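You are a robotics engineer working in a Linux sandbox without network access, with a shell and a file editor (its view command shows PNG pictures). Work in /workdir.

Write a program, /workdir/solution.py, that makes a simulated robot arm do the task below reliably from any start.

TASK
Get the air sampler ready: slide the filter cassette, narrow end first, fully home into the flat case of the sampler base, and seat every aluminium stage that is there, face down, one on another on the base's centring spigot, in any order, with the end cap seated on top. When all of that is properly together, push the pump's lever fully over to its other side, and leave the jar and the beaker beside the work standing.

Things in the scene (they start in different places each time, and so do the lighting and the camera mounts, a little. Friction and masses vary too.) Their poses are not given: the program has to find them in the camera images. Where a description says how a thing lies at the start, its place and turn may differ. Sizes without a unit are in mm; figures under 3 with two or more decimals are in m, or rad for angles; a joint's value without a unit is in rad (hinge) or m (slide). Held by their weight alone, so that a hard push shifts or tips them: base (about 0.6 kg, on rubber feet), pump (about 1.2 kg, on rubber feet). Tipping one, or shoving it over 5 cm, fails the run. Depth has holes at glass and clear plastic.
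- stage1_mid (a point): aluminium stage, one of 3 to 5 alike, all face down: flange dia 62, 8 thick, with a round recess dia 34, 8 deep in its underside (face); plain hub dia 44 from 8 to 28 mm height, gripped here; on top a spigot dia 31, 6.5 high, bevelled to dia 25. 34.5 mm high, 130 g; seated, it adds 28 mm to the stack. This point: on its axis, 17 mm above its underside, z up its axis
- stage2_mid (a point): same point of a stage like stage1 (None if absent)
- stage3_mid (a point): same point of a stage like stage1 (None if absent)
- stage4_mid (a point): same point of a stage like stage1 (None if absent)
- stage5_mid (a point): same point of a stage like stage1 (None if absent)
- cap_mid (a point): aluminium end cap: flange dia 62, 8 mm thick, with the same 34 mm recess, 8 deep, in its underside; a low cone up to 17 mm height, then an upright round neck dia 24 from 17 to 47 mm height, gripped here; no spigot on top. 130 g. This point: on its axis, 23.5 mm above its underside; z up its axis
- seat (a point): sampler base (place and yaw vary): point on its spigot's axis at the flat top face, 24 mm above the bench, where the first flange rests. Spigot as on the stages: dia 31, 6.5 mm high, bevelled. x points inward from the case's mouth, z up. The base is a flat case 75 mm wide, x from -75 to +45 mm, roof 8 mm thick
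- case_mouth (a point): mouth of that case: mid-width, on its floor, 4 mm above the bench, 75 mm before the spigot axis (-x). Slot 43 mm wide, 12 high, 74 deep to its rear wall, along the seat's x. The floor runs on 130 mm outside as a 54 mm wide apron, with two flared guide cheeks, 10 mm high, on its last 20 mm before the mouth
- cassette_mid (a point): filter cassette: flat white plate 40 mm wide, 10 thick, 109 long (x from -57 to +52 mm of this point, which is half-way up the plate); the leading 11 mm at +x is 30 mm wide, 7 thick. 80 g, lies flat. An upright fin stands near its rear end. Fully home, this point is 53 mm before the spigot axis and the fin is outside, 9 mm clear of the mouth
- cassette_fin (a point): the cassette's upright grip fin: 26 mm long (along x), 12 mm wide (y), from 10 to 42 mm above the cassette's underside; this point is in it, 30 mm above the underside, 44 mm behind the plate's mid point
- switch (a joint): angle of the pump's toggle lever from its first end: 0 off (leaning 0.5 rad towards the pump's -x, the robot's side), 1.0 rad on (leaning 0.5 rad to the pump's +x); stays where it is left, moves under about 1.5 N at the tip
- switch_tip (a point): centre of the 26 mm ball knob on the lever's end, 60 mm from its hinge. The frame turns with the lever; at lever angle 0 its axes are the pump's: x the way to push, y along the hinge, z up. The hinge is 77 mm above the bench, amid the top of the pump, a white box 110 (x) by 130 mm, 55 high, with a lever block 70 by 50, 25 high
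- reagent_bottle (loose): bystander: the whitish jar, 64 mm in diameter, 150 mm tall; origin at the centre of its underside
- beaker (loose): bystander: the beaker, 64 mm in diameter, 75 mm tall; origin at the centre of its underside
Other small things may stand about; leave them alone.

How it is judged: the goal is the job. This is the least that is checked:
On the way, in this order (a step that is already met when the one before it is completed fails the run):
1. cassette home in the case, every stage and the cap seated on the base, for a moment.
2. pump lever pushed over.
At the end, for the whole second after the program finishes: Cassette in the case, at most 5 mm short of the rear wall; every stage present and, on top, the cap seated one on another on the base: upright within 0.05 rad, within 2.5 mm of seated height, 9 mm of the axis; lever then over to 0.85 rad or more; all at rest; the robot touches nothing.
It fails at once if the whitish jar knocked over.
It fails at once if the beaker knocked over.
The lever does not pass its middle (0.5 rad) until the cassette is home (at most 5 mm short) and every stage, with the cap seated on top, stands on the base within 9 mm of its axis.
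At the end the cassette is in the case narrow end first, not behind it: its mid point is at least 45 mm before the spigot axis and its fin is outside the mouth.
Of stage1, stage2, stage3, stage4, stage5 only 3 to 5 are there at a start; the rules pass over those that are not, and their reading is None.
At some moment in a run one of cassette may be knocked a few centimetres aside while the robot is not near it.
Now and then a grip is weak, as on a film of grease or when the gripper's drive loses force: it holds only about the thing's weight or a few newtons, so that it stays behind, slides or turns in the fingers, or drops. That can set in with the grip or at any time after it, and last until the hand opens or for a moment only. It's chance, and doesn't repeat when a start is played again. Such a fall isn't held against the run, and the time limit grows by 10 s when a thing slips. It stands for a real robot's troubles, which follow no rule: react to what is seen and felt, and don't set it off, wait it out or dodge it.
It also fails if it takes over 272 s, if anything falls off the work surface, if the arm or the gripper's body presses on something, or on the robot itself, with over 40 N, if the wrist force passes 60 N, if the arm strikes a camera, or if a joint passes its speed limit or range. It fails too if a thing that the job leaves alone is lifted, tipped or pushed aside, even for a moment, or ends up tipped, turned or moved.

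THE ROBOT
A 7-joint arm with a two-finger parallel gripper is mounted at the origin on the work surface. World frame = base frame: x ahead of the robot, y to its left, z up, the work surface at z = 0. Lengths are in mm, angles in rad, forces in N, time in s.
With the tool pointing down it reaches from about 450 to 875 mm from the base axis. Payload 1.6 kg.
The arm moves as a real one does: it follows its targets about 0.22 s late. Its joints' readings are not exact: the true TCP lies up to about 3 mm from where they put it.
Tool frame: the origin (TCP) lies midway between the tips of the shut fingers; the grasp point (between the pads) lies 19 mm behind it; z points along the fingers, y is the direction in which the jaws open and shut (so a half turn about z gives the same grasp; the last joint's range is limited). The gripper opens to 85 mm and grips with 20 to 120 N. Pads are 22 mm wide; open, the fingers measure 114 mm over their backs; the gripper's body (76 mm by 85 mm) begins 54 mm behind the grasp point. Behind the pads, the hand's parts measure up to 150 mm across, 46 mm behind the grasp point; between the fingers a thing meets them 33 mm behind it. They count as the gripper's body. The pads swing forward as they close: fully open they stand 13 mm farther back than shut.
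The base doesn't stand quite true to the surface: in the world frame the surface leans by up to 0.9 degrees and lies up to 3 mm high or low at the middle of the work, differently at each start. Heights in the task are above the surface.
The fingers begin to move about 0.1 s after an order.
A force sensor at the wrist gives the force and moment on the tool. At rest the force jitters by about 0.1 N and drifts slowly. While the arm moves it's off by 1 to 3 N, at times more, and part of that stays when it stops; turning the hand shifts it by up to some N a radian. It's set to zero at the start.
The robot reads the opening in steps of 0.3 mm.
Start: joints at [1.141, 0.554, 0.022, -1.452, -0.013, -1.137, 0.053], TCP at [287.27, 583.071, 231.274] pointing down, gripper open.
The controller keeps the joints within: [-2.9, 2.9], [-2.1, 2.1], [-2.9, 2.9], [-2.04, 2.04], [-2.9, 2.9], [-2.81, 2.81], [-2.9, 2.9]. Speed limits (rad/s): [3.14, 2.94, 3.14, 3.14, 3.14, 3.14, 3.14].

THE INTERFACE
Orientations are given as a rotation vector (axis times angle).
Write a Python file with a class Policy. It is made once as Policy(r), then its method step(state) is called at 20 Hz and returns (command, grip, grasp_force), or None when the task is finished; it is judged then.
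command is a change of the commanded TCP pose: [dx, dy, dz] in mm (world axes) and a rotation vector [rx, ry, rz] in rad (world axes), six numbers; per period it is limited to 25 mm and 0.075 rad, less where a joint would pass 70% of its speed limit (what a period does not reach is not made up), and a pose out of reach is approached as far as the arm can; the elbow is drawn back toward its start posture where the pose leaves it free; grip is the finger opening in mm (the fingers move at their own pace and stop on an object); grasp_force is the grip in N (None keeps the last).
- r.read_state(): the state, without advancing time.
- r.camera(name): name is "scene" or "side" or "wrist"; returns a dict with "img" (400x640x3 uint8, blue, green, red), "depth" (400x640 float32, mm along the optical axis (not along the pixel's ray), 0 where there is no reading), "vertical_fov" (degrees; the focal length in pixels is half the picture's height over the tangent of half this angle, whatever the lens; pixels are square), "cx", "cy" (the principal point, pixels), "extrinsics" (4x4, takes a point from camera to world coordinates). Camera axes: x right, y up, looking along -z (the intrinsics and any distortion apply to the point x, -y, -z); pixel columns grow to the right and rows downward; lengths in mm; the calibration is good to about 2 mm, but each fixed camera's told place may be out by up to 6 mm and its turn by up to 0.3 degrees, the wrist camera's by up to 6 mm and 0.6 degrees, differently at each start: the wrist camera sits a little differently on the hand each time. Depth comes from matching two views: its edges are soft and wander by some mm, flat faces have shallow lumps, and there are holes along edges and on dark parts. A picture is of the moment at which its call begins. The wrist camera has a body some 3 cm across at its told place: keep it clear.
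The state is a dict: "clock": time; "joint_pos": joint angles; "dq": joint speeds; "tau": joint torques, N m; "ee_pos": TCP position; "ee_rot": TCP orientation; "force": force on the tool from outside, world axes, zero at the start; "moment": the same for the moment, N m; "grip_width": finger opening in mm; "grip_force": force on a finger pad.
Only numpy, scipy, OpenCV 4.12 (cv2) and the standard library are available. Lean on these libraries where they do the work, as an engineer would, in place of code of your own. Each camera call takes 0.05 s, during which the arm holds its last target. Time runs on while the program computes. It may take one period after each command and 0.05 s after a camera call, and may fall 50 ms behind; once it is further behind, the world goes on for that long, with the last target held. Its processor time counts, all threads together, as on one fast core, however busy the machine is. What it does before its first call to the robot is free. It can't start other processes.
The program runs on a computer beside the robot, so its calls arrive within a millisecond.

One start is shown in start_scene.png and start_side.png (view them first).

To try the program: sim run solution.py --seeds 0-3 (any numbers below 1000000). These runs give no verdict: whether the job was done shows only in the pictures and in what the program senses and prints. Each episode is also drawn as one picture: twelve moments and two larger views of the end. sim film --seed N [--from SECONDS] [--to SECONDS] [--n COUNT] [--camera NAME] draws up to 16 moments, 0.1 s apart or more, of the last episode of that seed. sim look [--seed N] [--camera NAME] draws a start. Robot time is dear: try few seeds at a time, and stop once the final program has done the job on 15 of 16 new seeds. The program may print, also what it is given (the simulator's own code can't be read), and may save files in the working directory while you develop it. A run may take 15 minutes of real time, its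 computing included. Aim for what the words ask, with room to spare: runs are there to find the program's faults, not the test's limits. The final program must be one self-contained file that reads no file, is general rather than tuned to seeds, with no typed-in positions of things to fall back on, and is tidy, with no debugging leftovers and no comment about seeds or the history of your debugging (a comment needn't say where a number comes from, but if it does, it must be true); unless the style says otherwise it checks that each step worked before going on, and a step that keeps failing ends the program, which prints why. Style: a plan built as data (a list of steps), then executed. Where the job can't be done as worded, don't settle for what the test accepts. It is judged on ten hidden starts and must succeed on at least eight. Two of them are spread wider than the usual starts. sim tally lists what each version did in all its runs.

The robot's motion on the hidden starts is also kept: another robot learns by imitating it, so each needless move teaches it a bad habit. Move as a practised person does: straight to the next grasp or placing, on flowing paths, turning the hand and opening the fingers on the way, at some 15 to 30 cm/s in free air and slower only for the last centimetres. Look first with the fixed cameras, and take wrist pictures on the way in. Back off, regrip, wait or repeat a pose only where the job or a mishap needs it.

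View /workdir/start_scene.png

View /workdir/start_side.png

```bash
cd /workdir; ls -la; sim --help; nproc; python3 -V; python3 -c "import scipy,numpy;print(scipy.__version__,numpy.__version__)"; pip list 2>/dev/null
```

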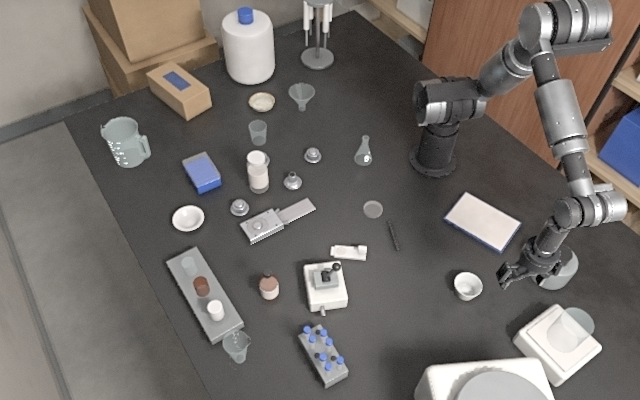

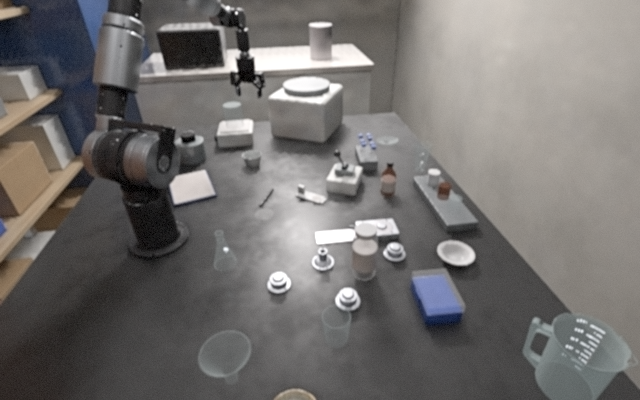

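```text
total 712
drwxr-xr-x  3 agent agent   4096 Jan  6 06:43 .
drwxr-xr-x 23 root  root    4096 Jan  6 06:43 ..
drwxr-xr-x  2 agent agent   4096 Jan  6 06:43 pics
-rw-r--r--  1 agent agent 367134 Jan  1  1970 start_scene.png
-rw-r--r--  1 agent agent 346388 Jan  1  1970 start_side.png
usage: sim [-h] {run,look,film,tally} ...

positional arguments:
  {run,look,film,tally}

options:
  -h, --help            show this help message and exit
4
Python 3.13.15
1.16.1 2.3.5
```

```bash
cd /workdir; for c in run look film tally; do sim $c --help; done; ls pics; sim tally
```

```text
usage: sim run [-h] [--seeds SEEDS] [--film] program

positional arguments:
  program

options:
  -h, --help     show this help message and exit
  --seeds SEEDS
  --film
usage: sim look [-h] [--seed SEED] [--camera CAMERA]

options:
  -h, --help       show this help message and exit
  --seed SEED
  --camera CAMERA
usage: sim film [-h] [--seed SEED] [--from START] [--to STOP] [--n N]
                [--camera CAMERA]

options:
  -h, --help       show this help message and exit
  --seed SEED
  --from START
  --to STOP
  --n N
  --camera CAMERA
usage: sim tally [-h] [program]

positional arguments:
  program

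options:
  -h, --help  show this help message and exit
no runs yet
```

```bash
cd /workdir; mkdir -p data; cat > grab.py <<'E'
import numpy as np, pickle, time, os, glob
class Policy:
    def __init__(s,r):
        s.r=r
    def step(s,st):
        d={n:s.r.camera(n) for n in ("scene","side","wrist")}
        d['scene2']=s.r.camera('scene'); d['side2']=s.r.camera('side')
        d['state']=st
        n=len(glob.glob('/workdir/data/s*.pkl'))
        pickle.dump(d,open('/workdir/data/s%03d.pkl'%n,'wb'))
        print(n,st)
        for k in ("scene","side","wrist"): print(k,{a:b for a,b in d[k].items() if a not in('img','depth')})
        return None
E
time sim run grab.py --seeds 0-1; ls data pics
```

```text
seed 0: ran (1.55 s)
  peaks (forces smoothed over 0.04 s; joint_speed as a share of its limit): {'wrist_N': 0.02, 'joint_speed': 0.0}
  printed:
    1 {'clock': 0.0, 'joint_pos': array([ 1.14117651,  0.55436574,  0.02252185, -1.45251639, -0.01292234,
           -1.13664043,  0.05285339]), 'dq': array([-0.0038902 , -0.00170234, -0.00311779, -0.00078036,  0.00168877,
            0.00638615,  0.00060364]), 'tau': array([-1.15646622e-01, -4.14070571e+01, -1.73337958e+00,  1.26046168e+01,
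           -5.40653395e-01, -2.41966345e-02,  1.01096112e-02]), 'ee_pos': array([286.98453243, 582.61925505, 230.44759938]), 'ee_rot': array([ 2.66669720e+00,  1.65910811e+00, -2.42389960e-03]), 'force': array([0., 0., 0.]), 'moment': array([-0.00169411, -0.00109581, -0.0025482 ]), 'grip_force': 0.0, 'grip_width': 85.51400000000001}
    scene {'vertical_fov': 42.87692953554258, 'cx': 317.1794678431207, 'cy': 203.1832125469048, 'extrinsics': array([[-8.34454595e-01, -4.34256266e-01,  3.39274261e-01,
             1.04593638e+03],
           [ 5.50929342e-01, -6.71622767e-01,  4.95378359e-01,
             7.94596192e+02],
           [ 1.27431619e-02,  6.00286893e-01,  7.99683223e-01,
             1.38363109e+03],
           [ 0.00000000e+00,  0.00000000e+00,  0.00000000e+00,
             1.00000000e+00]])}
    side {'vertical_fov': 57.17529715206225, 'cx': 323.5392009969547, 'cy': 195.94216970347168, 'extrinsics': array([[ 9.87825768e-01,  7.84269519e-02, -1.34348296e-01,
             3.66360940e+02],
           [-1.55456750e-01,  5.29771040e-01, -8.33772058e-01,
            -9.70671365e+02],
           [ 5.78363538e-03,  8.44506873e-01,  5.35513483e-01,
             7.13124021e+02],
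           [ 0.00000000e+00,  0.00000000e+00,  0.00000000e+00,
             1.00000000e+00]])}
    wrist {'vertical_fov': 50.18954364925456, 'cx': 324.5650183408101, 'cy': 199.6328770145491, 'extrinsics': array([[ 8.96854351e-01,  4.25010573e-01,  1.22549116e-01,
             3.27479724e+02],
           [-4.42325543e-01,  8.61355272e-01,  2.49830362e-01,
             6.41752040e+02],
           [ 6.22218020e-04, -2.78268052e-01,  9.60503256e-01,
             3.73511974e+02],
           [ 0.00000000e+00,  0.00000000e+00,  0.00000000e+00,
             1.00000000e+00]])}
seed 1: ran (1.55 s)
  peaks (forces smoothed over 0.04 s; joint_speed as a share of its limit): {'wrist_N': 0.02, 'joint_speed': 0.0}
  printed:
    0 {'clock': 0.0, 'joint_pos': array([ 1.14122965,  0.55373055,  0.02247405, -1.45256077, -0.01291015,
           -1.13655333,  0.05278558]), 'dq': array([-0.00330173, -0.00035392,  0.00394839,  0.00278423,  0.00242217,
            0.00351909,  0.00147328]), 'tau': array([-5.19926683e-01, -4.53104054e+01, -1.79204431e+00,  1.27296669e+01,
           -5.47691948e-01,  6.46275012e-03,  9.91542941e-03]), 'ee_pos': array([286.98892669, 582.65453603, 230.84519589]), 'ee_rot': array([ 2.66694338e+00,  1.65940128e+00, -1.52564123e-03]), 'force': array([0., 0., 0.]), 'moment': array([ 0.00251459, -0.00575327,  0.00170216]), 'grip_force': 0.0, 'grip_width': 85.51400000000001}
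    scene {'vertical_fov': 42.87692953554258, 'cx': 317.1794678431207, 'cy': 203.1832125469048, 'extrinsics': array([[-8.24286167e-01, -4.40753181e-01,  3.55371563e-01,
             1.06490556e+03],
           [ 5.65982441e-01, -6.57772273e-01,  4.96990456e-01,
             7.85800194e+02],
           [ 1.47034361e-02,  6.10796423e-01,  7.91651147e-01,
             1.32837867e+03],
           [ 0.00000000e+00,  0.00000000e+00,  0.00000000e+00,
             1.00000000e+00]])}
    side {'vertical_fov': 57.17529715206225, 'cx': 323.5392009969547, 'cy': 195.94216970347168, 'extrinsics': array([[ 9.84044073e-01,  1.26247054e-01, -1.25375213e-01,
             3.74863497e+02],
           [-1.74308672e-01,  5.42694928e-01, -8.21643902e-01,
            -9.49751806e+02],
           [-3.56896297e-02,  8.30387799e-01,  5.56041684e-01,
             7.35200761e+02],
           [ 0.00000000e+00,  0.00000000e+00,  0.00000000e+00,
             1.00000000e+00]])}
    wrist {'vertical_fov': 50.18954364925456, 'cx': 324.5650183408101, 'cy': 199.6328770145491, 'extrinsics': array([[ 8.96862132e-01,  4.25070227e-01,  1.22284984e-01,
             3.27442901e+02],
           [-4.42309794e-01,  8.61528184e-01,  2.49261378e-01,
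             6.41696230e+02],
           [ 6.01630102e-04, -2.77640937e-01,  9.60684729e-01,
             3.73978953e+02],
           [ 0.00000000e+00,  0.00000000e+00,  0.00000000e+00,
             1.00000000e+00]])}
2 run
data:
s000.pkl
s001.pkl

pics:

real	0m10.217s
user	0m0.047s
sys	0m0.011s
```

```bash
cd /workdir; rm data/*; cat > grab.py <<'E'
import numpy as np, pickle
class Policy:
    def __init__(s,r):
        s.r=r
    def step(s,st):
        d={n:s.r.camera(n) for n in ("scene","side","wrist")}
        d['scene2']=s.r.camera('scene'); d['side2']=s.r.camera('side')
        d['state']=st
        key='%d'%(d['scene']['extrinsics'][0,3]*1000)
        pickle.dump(d,open('/workdir/data/k%s.pkl'%key,'wb'))
        print('KEY',key)
        return None
E
time sim run grab.py --seeds 0-23 > grab.log; python3 - <<'E'
import re,os
t=open('/workdir/grab.log').read()
for s,k in re.findall(r'seed (\d+):.*?KEY (\d+)',t,re.S): os.rename(f'/workdir/data/k{k}.pkl',f'/workdir/data/s{s}.pkl')
E
ls data pics; python3 -c "import matplotlib"
```

```text
data:
s0.pkl
s1.pkl
s10.pkl
s11.pkl
s12.pkl
s13.pkl
s14.pkl
s15.pkl
s16.pkl
s17.pkl
s18.pkl
s19.pkl
s2.pkl
s20.pkl
s21.pkl
s22.pkl
s23.pkl
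s3.pkl
s4.pkl
s5.pkl
s6.pkl
s7.pkl
s8.pkl
s9.pkl

pics:

real	1m6.980s
user	0m0.056s
sys	0m0.005s
Traceback (most recent call last):
  File "<string>", line 1, in <module>
    import matplotlib
ModuleNotFoundError: No module named 'matplotlib'
```

```bash
cd /workdir; cat > u.py <<'E'
import numpy as np, pickle, cv2
def load(s): return pickle.load(open(f'/workdir/data/s{s}.pkl','rb'))
def cloud(c):
    f=200/np.tan(np.radians(c['vertical_fov']/2)); v,u=np.mgrid[:400,:640]; d=c['depth']
    p=np.stack([(u-c['cx'])/f*d,-(v-c['cy'])/f*d,-d],-1)
    return p@c['extrinsics'][:3,:3].T+c['extrinsics'][:3,3]
def proj(c,P):
    f=200/np.tan(np.radians(c['vertical_fov']/2)); E=c['extrinsics']
    p=(P-E[:3,3])@E[:3,:3]
    return np.stack([c['cx']+f*p[...,0]/-p[...,2],c['cy']-f*p[...,1]/-p[...,2]],-1)
def ortho(c,z=10,res=1.5):
    x,y=np.meshgrid(np.arange(950,250,-res),np.arange(500,-500,-res),indexing='ij')
    uv=proj(c,np.stack([x,y,0*x+z],-1)).astype('f4')
    return cv2.remap(c['img'],uv[...,0],uv[...,1],cv2.INTER_CUBIC)
E
python3 - <<'E'
from u import *
for k in range(2):
  ims=[]
  for s in range(k*12,k*12+12):
    im=ortho(load(s)['scene']); cv2.putText(im,str(s),(5,25),0,1,(0,255,255),2); ims.append(im)
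  cv2.imwrite(f'o{k}.png',np.vstack([np.hstack(ims[i:i+3]) for i in range(0,12,3)]))
d=load(0)
rows=[]
for n in('scene','side','wrist'):
    c=d[n];P=cloud(c);h=cv2.applyColorMap(np.clip((P[...,2]+20)*2.5,0,255).astype('u1'),cv2.COLORMAP_TURBO);h[c['depth']==0]=0
    rows.append(np.hstack([c['img'],h]))
cv2.imwrite('a.png',cv2.resize(np.vstack(rows),None,fx=1.5,fy=1.5,interpolation=0))
E
```

View /workdir/o0.png

View /workdir/o1.png

View /workdir/a.png

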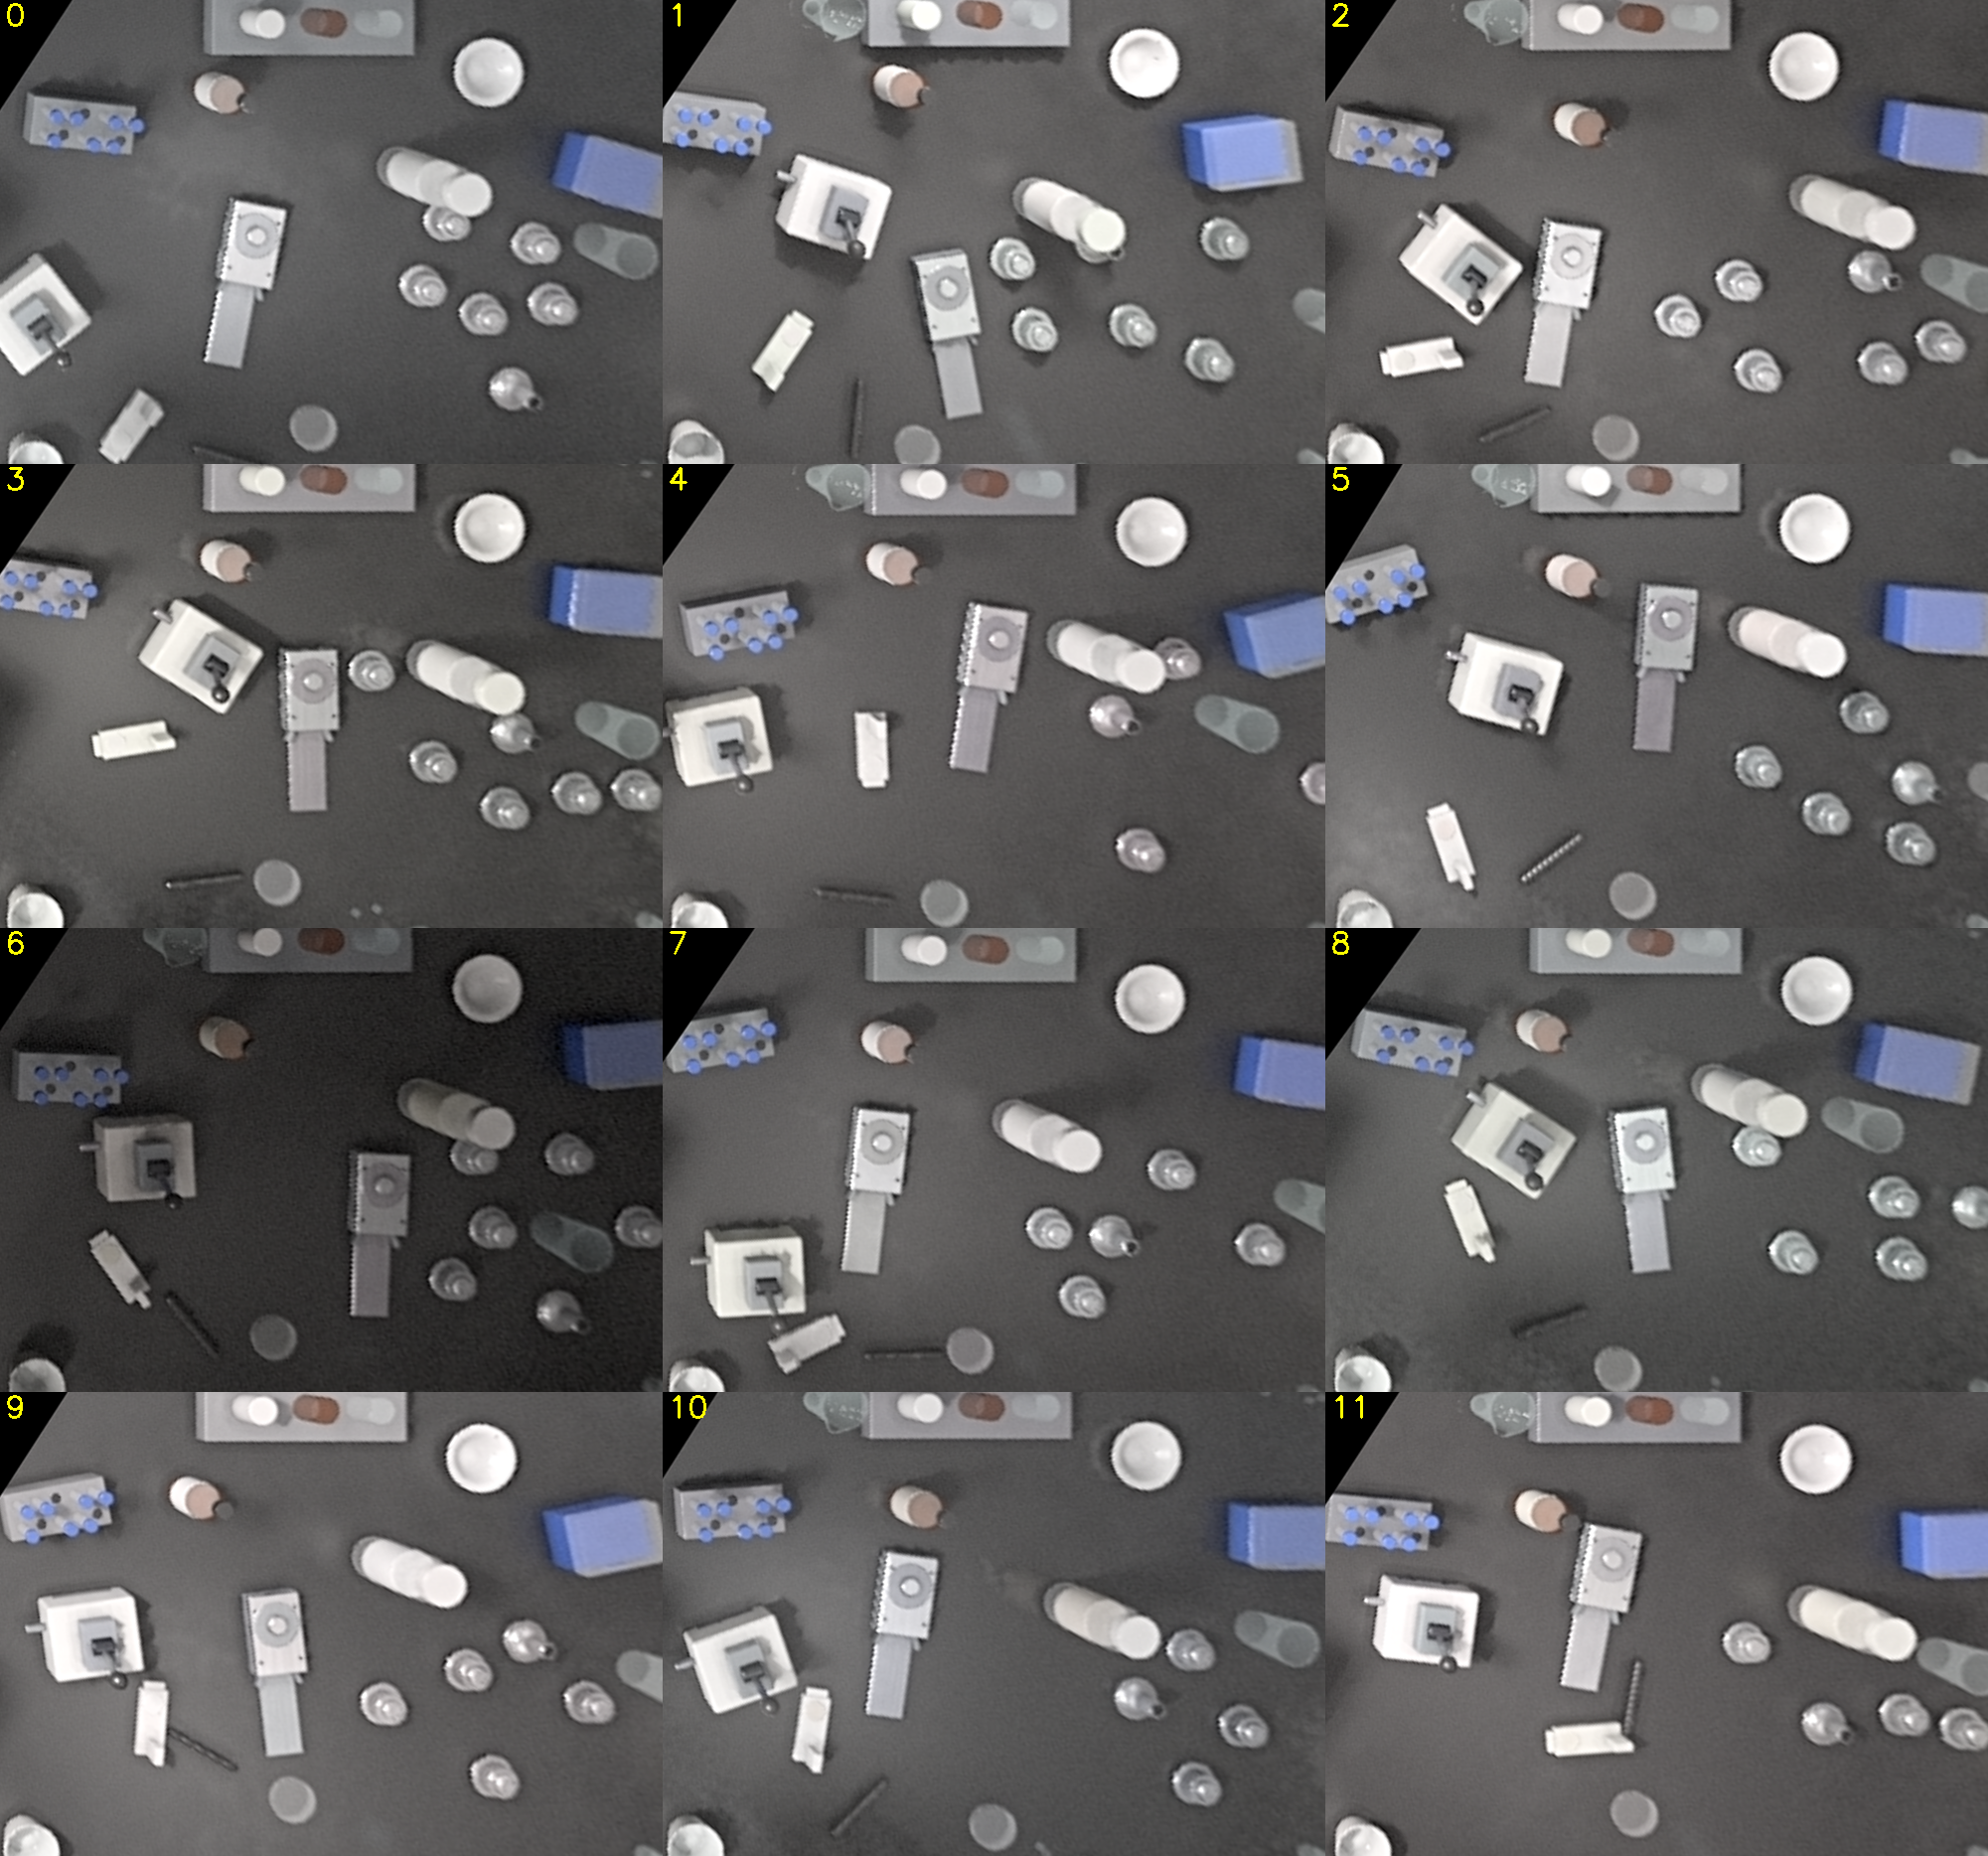

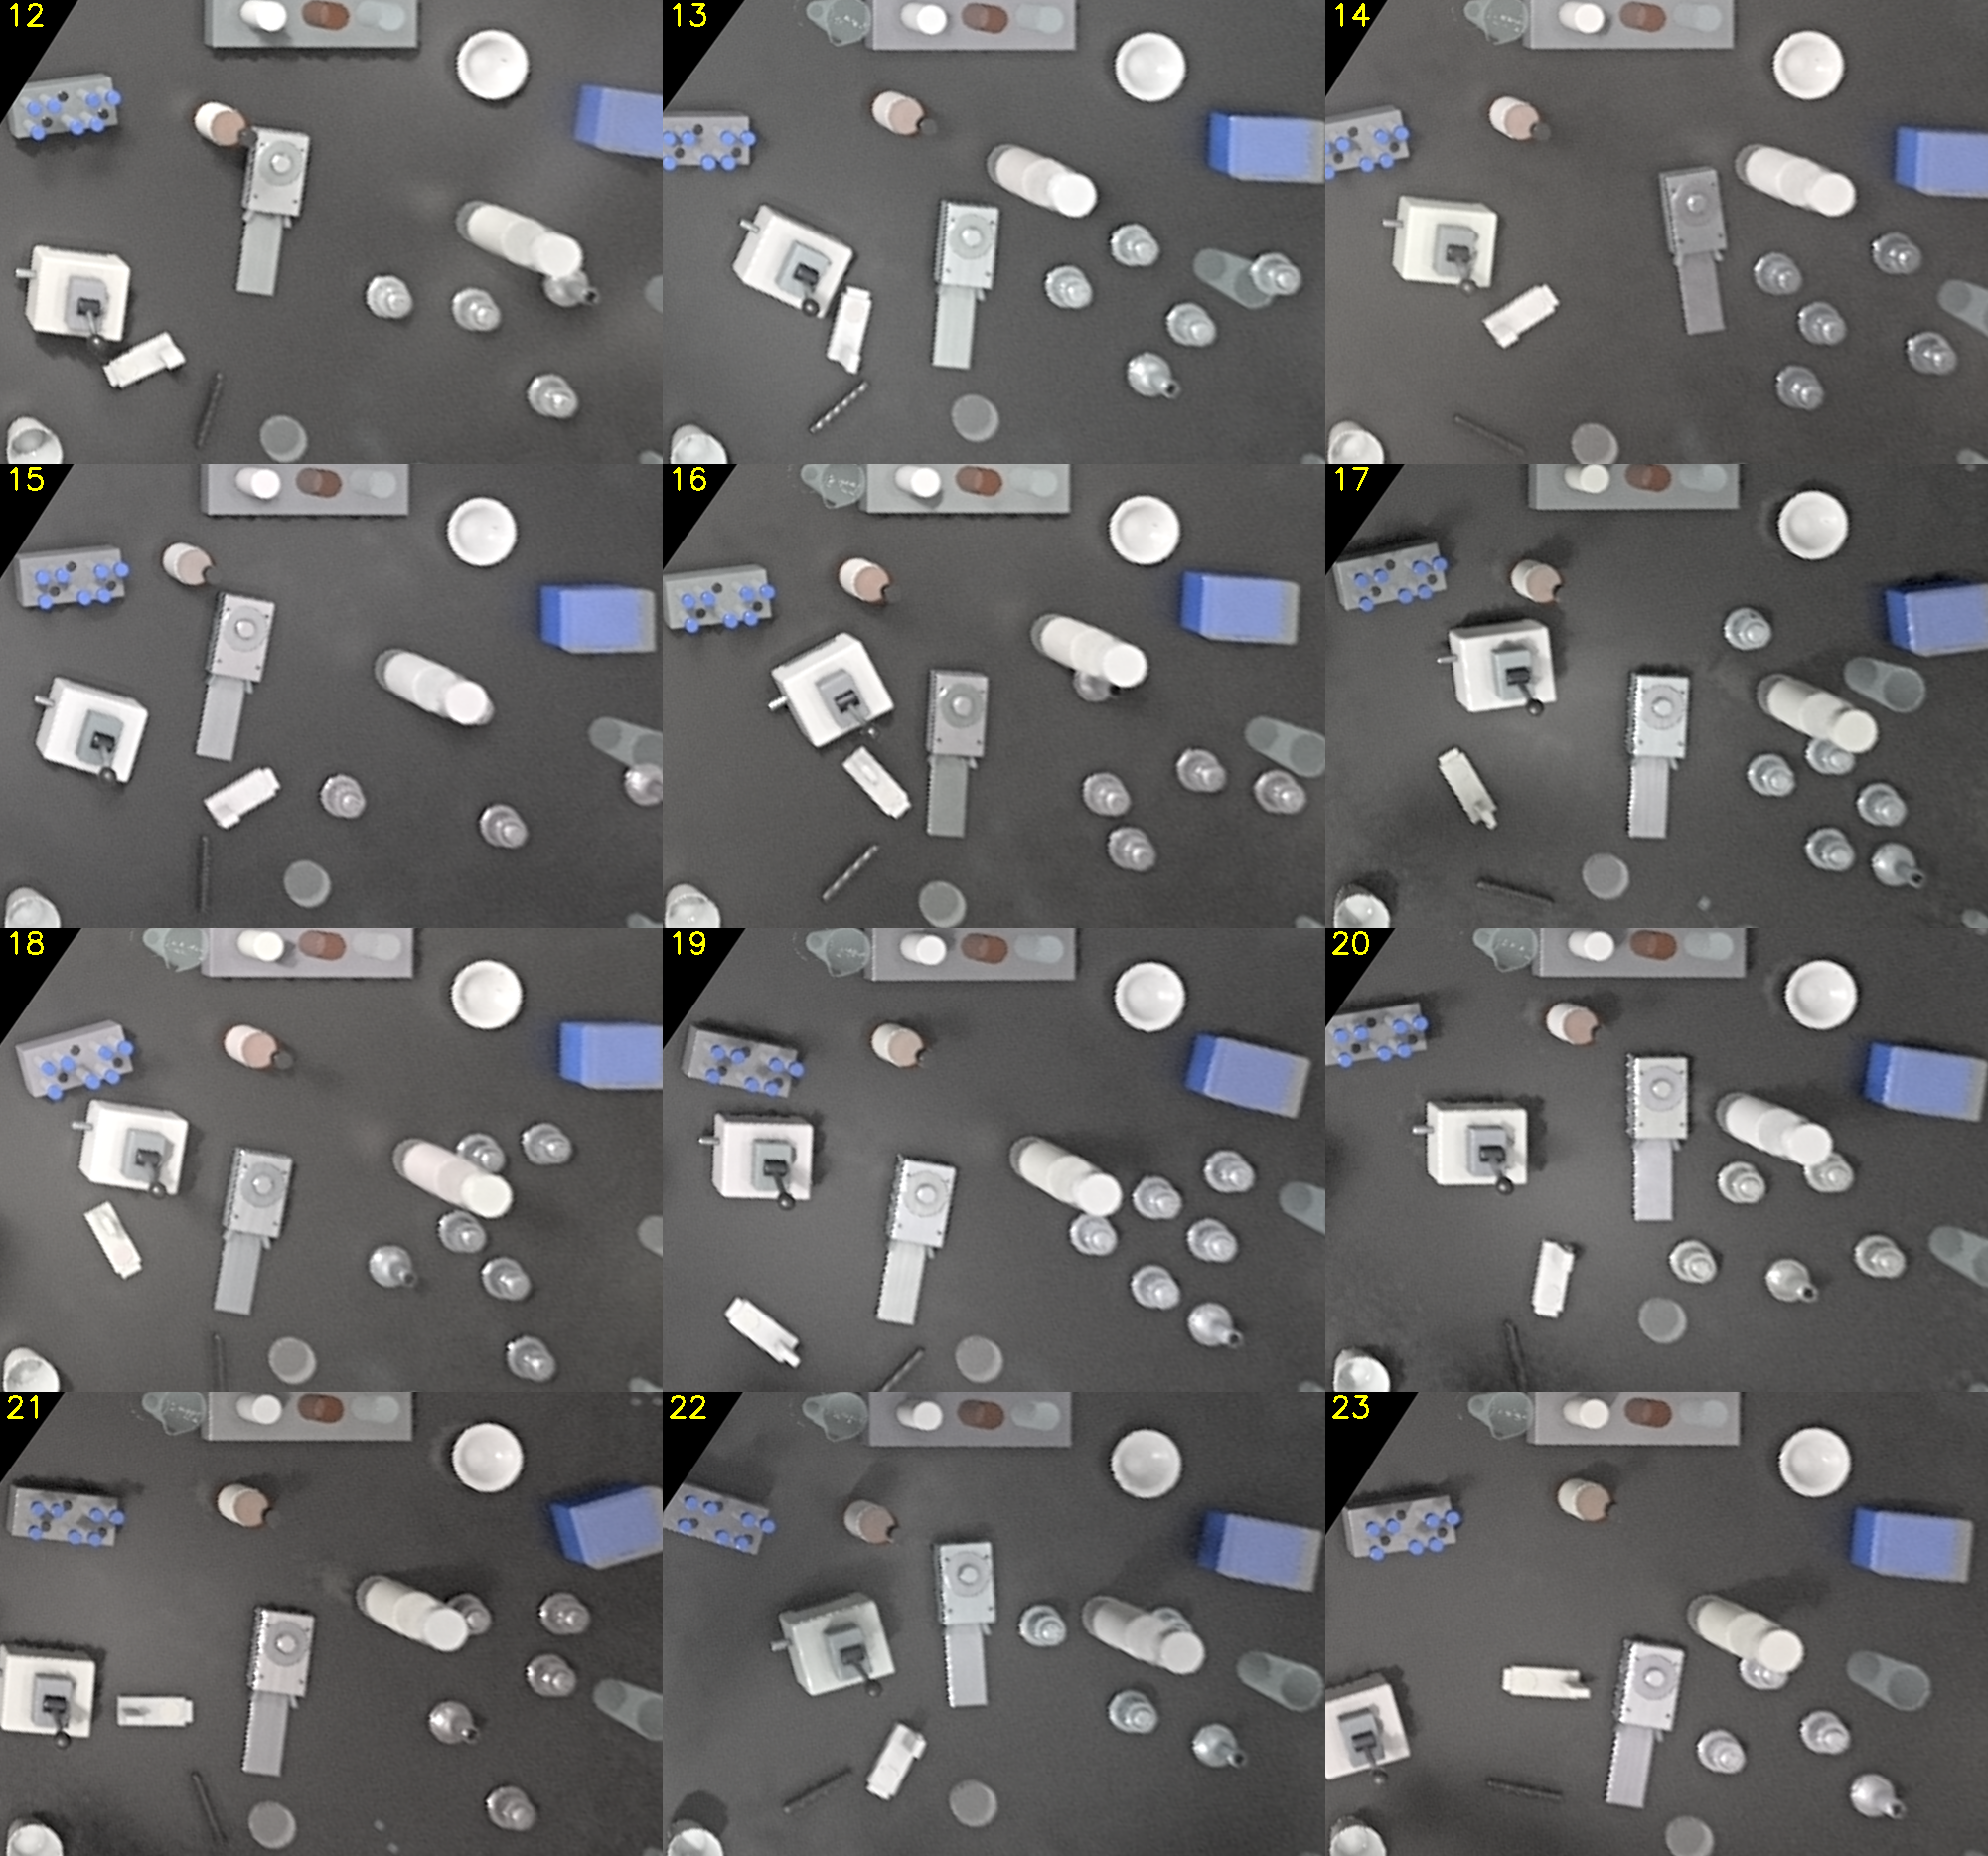

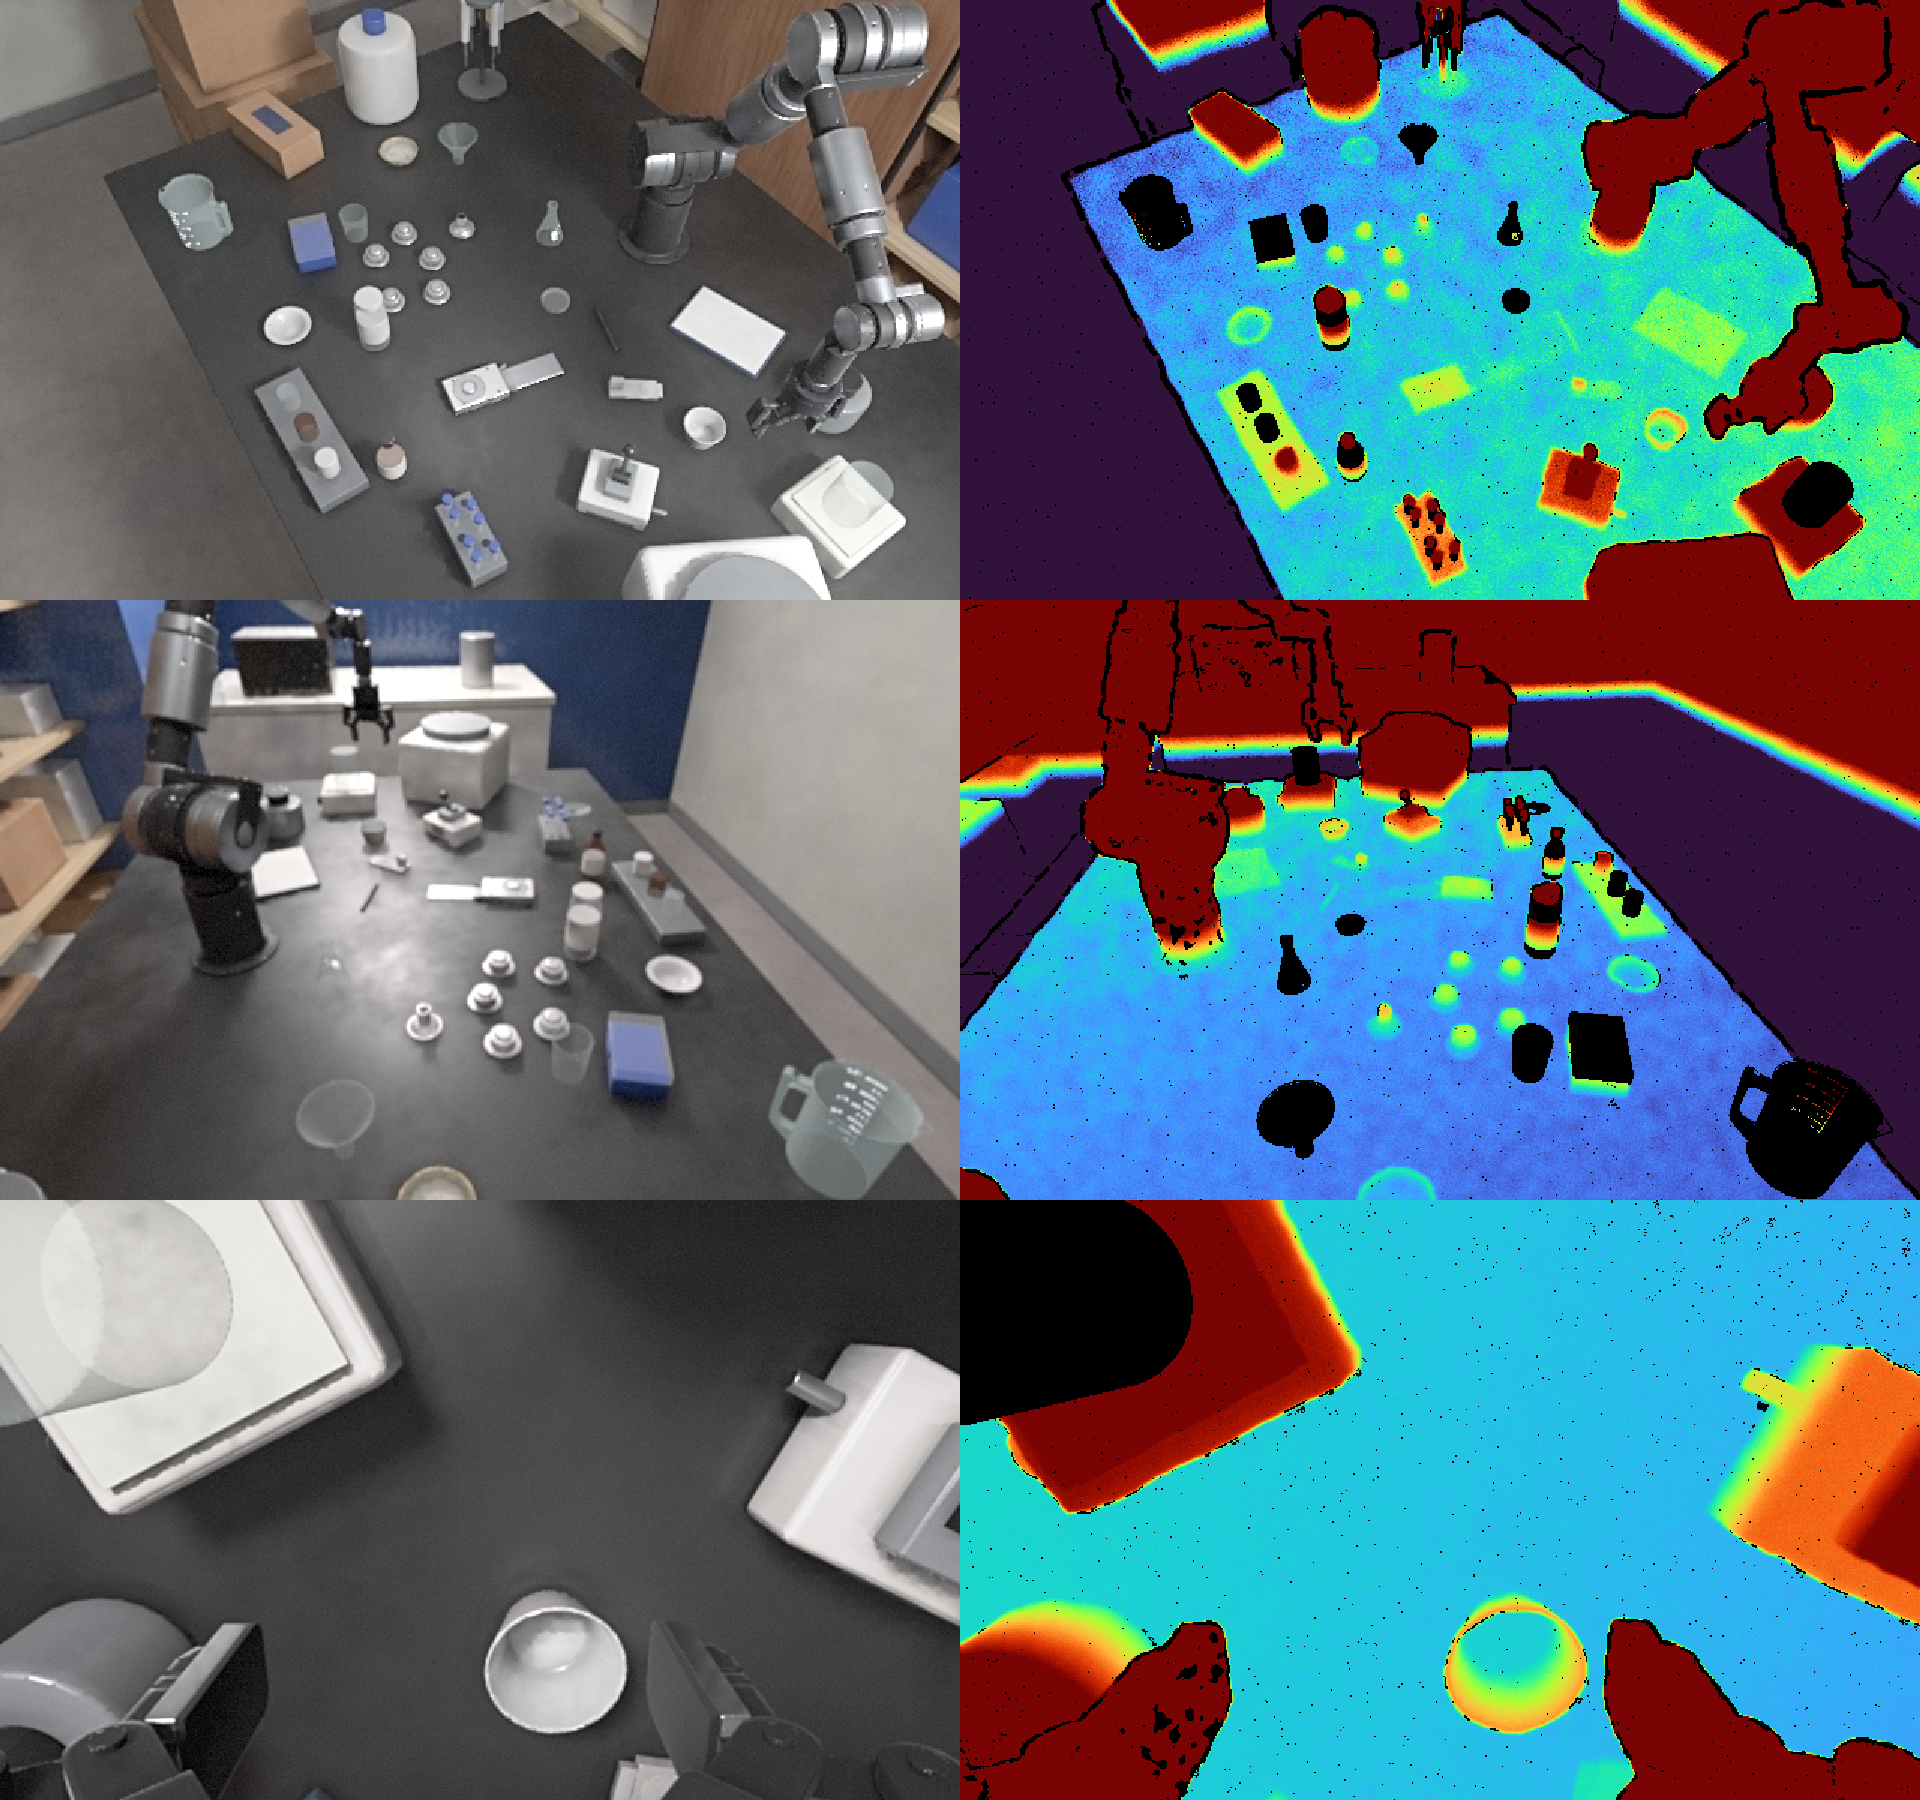

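```bash
cd /workdir; cat > ex1.py <<'E'
import numpy as np, pickle
from scipy.spatial.transform import Rotation as Ro
def Rd(yaw,pitch=0,roll=0): return Ro.from_euler('z',yaw)*Ro.from_euler('y',pitch)*Ro.from_euler('x',np.pi+roll)
class Policy:
    def __init__(s,r):
        s.r=r; s.g=s.run(); s.log=[]; s.pics=[]; s.grip=85
    def step(s,st):
        s.st=st
        try: c=next(s.g)
        except StopIteration:
            pickle.dump((s.log,s.pics),open('/workdir/data/ex1.pkl','wb')); return None
        s.log.append((st,s.p.copy(),s.R.as_rotvec()))
        return c,s.grip,40
    def mv(s,p,e,T,wait=8):
        p0=s.p.copy();e0=s.e.copy();n=int(T*20);p=np.array(p,float);e=np.array(e,float)
        for i in range(1,n+1):
            u=i/n;u=u*u*(3-2*u)
            q=p0+(p-p0)*u; s.e=e0+(e-e0)*u; R=Rd(*s.e)
            c=np.r_[q-s.p,(R*s.R.inv()).as_rotvec()]; s.p=q;s.R=R
            yield c
        for i in range(wait): yield np.zeros(6)
        st=s.st; print(round(st['clock'],2),p,e,(st['ee_pos']-p).round(2),(Ro.from_rotvec(st['ee_rot'])*s.R.inv()).as_rotvec().round(3),st['joint_pos'].round(2),st['force'].round(1))
    def pic(s,n):
        s.pics.append((n,s.r.read_state(),s.r.camera('wrist')))
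    def run(s):
        s.p=np.array([287.27,583.071,231.274]); s.R=Ro.from_rotvec(s.st['ee_rot']); s.e=np.array([1.113,0,0])
        for g in (85,66,44,30,12,0):
            s.grip=g
            for i in range(10): yield np.zeros(6)
            s.pic('g%d'%g); print(s.st['grip_width'])
        s.grip=66
        yield from s.mv([420,380,200],[0.7,0,0],1.6); s.pic('pump')
        yield from s.mv([340,290,130],[2.5,0,0],2); s.pic('cas')
        yield from s.mv([335,278,70],[2.5,0,0],.7); s.pic('cas2')
        yield from s.mv([480,130,120],[0,0,0],2.5); s.pic('base')
        yield from s.mv([570,120,80],[0,0,0],1); s.pic('base2')
        yield from s.mv([450,-130,150],[0,0,0],1.5); s.pic('st')
        yield from s.mv([505,-130,80],[0,0,0],1); s.pic('st2')
        yield from s.mv([375,-270,100],[-.5,0,0],1.5); s.pic('cap')
        yield from s.mv([550,0,250],[0,0.4,0.3],2)
        yield from s.mv([650,100,250],[1,-0.4,-0.3],2)
        yield from s.mv([450,100,60],[0,0,0],2)
        for x in (400,370,340,310):
            yield from s.mv([x,100,60],[0,0,0],.5)
        yield from s.mv([550,100,200],[0,0,0],1.5)
        yield from s.mv([550,100,200],[2.9,0,0],3.2)
        for a in (3.1,3.3,3.5):
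            yield from s.mv([550,100,200],[a,0,0],1)
E
sim run ex1.py --seeds 0
```

```text
seed 0: ran (40.5 s)
  peaks (forces smoothed over 0.04 s; joint_speed as a share of its limit): {'wrist_N': 0.61, 'joint_speed': 0.58}
  printed:
    85.00800000000001
    66.03300000000002
    44.022000000000006
    30.107000000000003
    11.891
    0.0
    5.3 [420. 380. 200.] [0.7 0.  0. ] [-0.41  0.52  0.09] [ 0.002 -0.001 -0.   ] [ 0.87  0.47 -0.12 -1.7   0.07 -0.98  0.03] [ 3.  -1.1 -0.1]
    7.75 [340. 290. 130.] [2.5 0.  0. ] [0.46 0.12 0.55] [ 0.002  0.001 -0.003] [ 0.96  0.41 -0.24 -2.04  0.15 -0.71 -1.87] [-9.  -4.7 -0. ]
    8.9 [335. 278.  70.] [2.5 0.  0. ] [0.   0.3  0.78] [0.002 0.001 0.   ] [ 1.12  0.6  -0.49 -2.04  0.48 -0.62 -2.19] [-9. -5. -0.]
    11.85 [480. 130. 120.] [0. 0. 0.] [0.3  0.82 0.17] [ 0.    -0.002  0.003] [ 0.9   0.81 -0.92 -1.78  0.79 -0.95 -0.36] [ 6.1 -5.8  0.2]
    13.3 [570. 120.  80.] [0. 0. 0.] [0.33 0.52 0.46] [ 0.    -0.003  0.001] [ 0.61  0.81 -0.57 -1.64  0.54 -0.86 -0.18] [ 6.5 -5.8 -0.2]
    15.25 [ 450. -130.  150.] [0. 0. 0.] [ 0.5   1.05 -0.45] [-0.    -0.001  0.001] [ 0.17  0.51 -0.52 -1.91  0.34 -0.81 -0.53] [ 6.3 -5.5  0.2]
    16.7 [ 505. -130.   80.] [0. 0. 0.] [-0.13  0.11  0.33] [ 0.    -0.002 -0.001] [ 0.09  0.66 -0.41 -1.84  0.38 -0.72 -0.53] [ 6.1 -5.5  0. ]
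    18.65 [ 375. -270.  100.] [-0.5  0.   0. ] [ 0.57  0.6  -0.12] [-0.001 -0.001  0.002] [-0.17  0.6  -0.54 -1.95  0.46 -0.72 -0.48] [ 6.4 -9.4 -0.2]
    21.1 [550.   0. 250.] [0.  0.4 0.3] [-0.36 -0.58 -0.94] [-0.001 -0.001 -0.001] [-0.05  0.63 -0.09 -1.36  0.3  -1.59 -0.12] [ 5.7 -5.5 -2.3]
    23.5 [650. 100. 250.] [ 1.  -0.4 -0.3] [-0.06  0.82  0.93] [ 0.001 -0.001  0.001] [ 0.08  0.33  0.09 -1.85  0.11 -0.48 -0.86] [1.  0.4 2.3]
    25.9 [450. 100.  60.] [0. 0. 0.] [0.67 0.09 0.56] [-0.    -0.003  0.002] [ 0.51  0.58 -0.31 -2.02  0.31 -0.58 -0.01] [ 6.2 -5.4  0.2]
    26.8 [400. 100.  60.] [0. 0. 0.] [ 0.23 -0.03 -0.42] [-0.001 -0.     0.   ] [ 0.85  0.74 -0.77 -2.04  0.82 -0.7  -0.45] [ 6.  -5.8  0. ]
    27.7 [370. 100.  60.] [0. 0. 0.] [-0.11 -5.26 -2.55] [-0.008  0.013 -0.015] [ 1.05  1.35 -1.44 -2.04  1.42 -1.36 -0.94] [ 6.1 -5.7 -0.3]
    28.6 [340. 100.  60.] [0. 0. 0.] [23.14  3.82  4.04] [-0.005  0.023 -0.009] [ 1.07  1.38 -1.48 -2.04  1.42 -1.42 -0.94] [ 6.5 -5.7 -0.3]
    29.5 [310. 100.  60.] [0. 0. 0.] [44.73 10.17  8.6 ] [-0.01   0.04  -0.009] [ 1.09  1.38 -1.49 -2.04  1.4  -1.43 -0.91] [ 6.2 -5.4 -0.2]
    31.4 [550. 100. 200.] [0. 0. 0.] [43.8   9.1   9.01] [-0.011  0.041 -0.012] [ 0.76  0.99 -1.15 -1.36  0.87 -1.38 -0.38] [ 6.  -5.9 -0.2]
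    35.0 [550. 100. 200.] [2.9 0.  0. ] [44.74  9.74  8.87] [-0.    -0.043 -0.012] [ 0.22  0.48  0.01 -1.65 -0.02 -0.98 -2.64] [-9.4 -8.1 -0.5]
    36.4 [550. 100. 200.] [3.1 0.  0. ] [44.49 10.11  8.35] [ 0.009 -0.041 -0.011] [ 0.18  0.47  0.07 -1.66 -0.04 -0.98 -2.83] [-9.1 -9.4 -0.4]
    37.8 [550. 100. 200.] [3.3 0.  0. ] [44.65 10.13  8.38] [ 0.017 -0.039 -0.011] [-0.06  0.43  0.4  -1.73 -0.19 -0.98 -2.89] [ -8.8 -11.   -0.3]
    39.2 [550. 100. 200.] [3.5 0.  0. ] [44.54 10.13  8.65] [ 0.024 -0.035 -0.011] [-0.39  0.44  0.84 -1.81 -0.38 -1.01 -2.89] [ -8.2 -12.1  -0.5]
seed 0 drawn, picture: /workdir/pics/film_27_0.png
1 run
```

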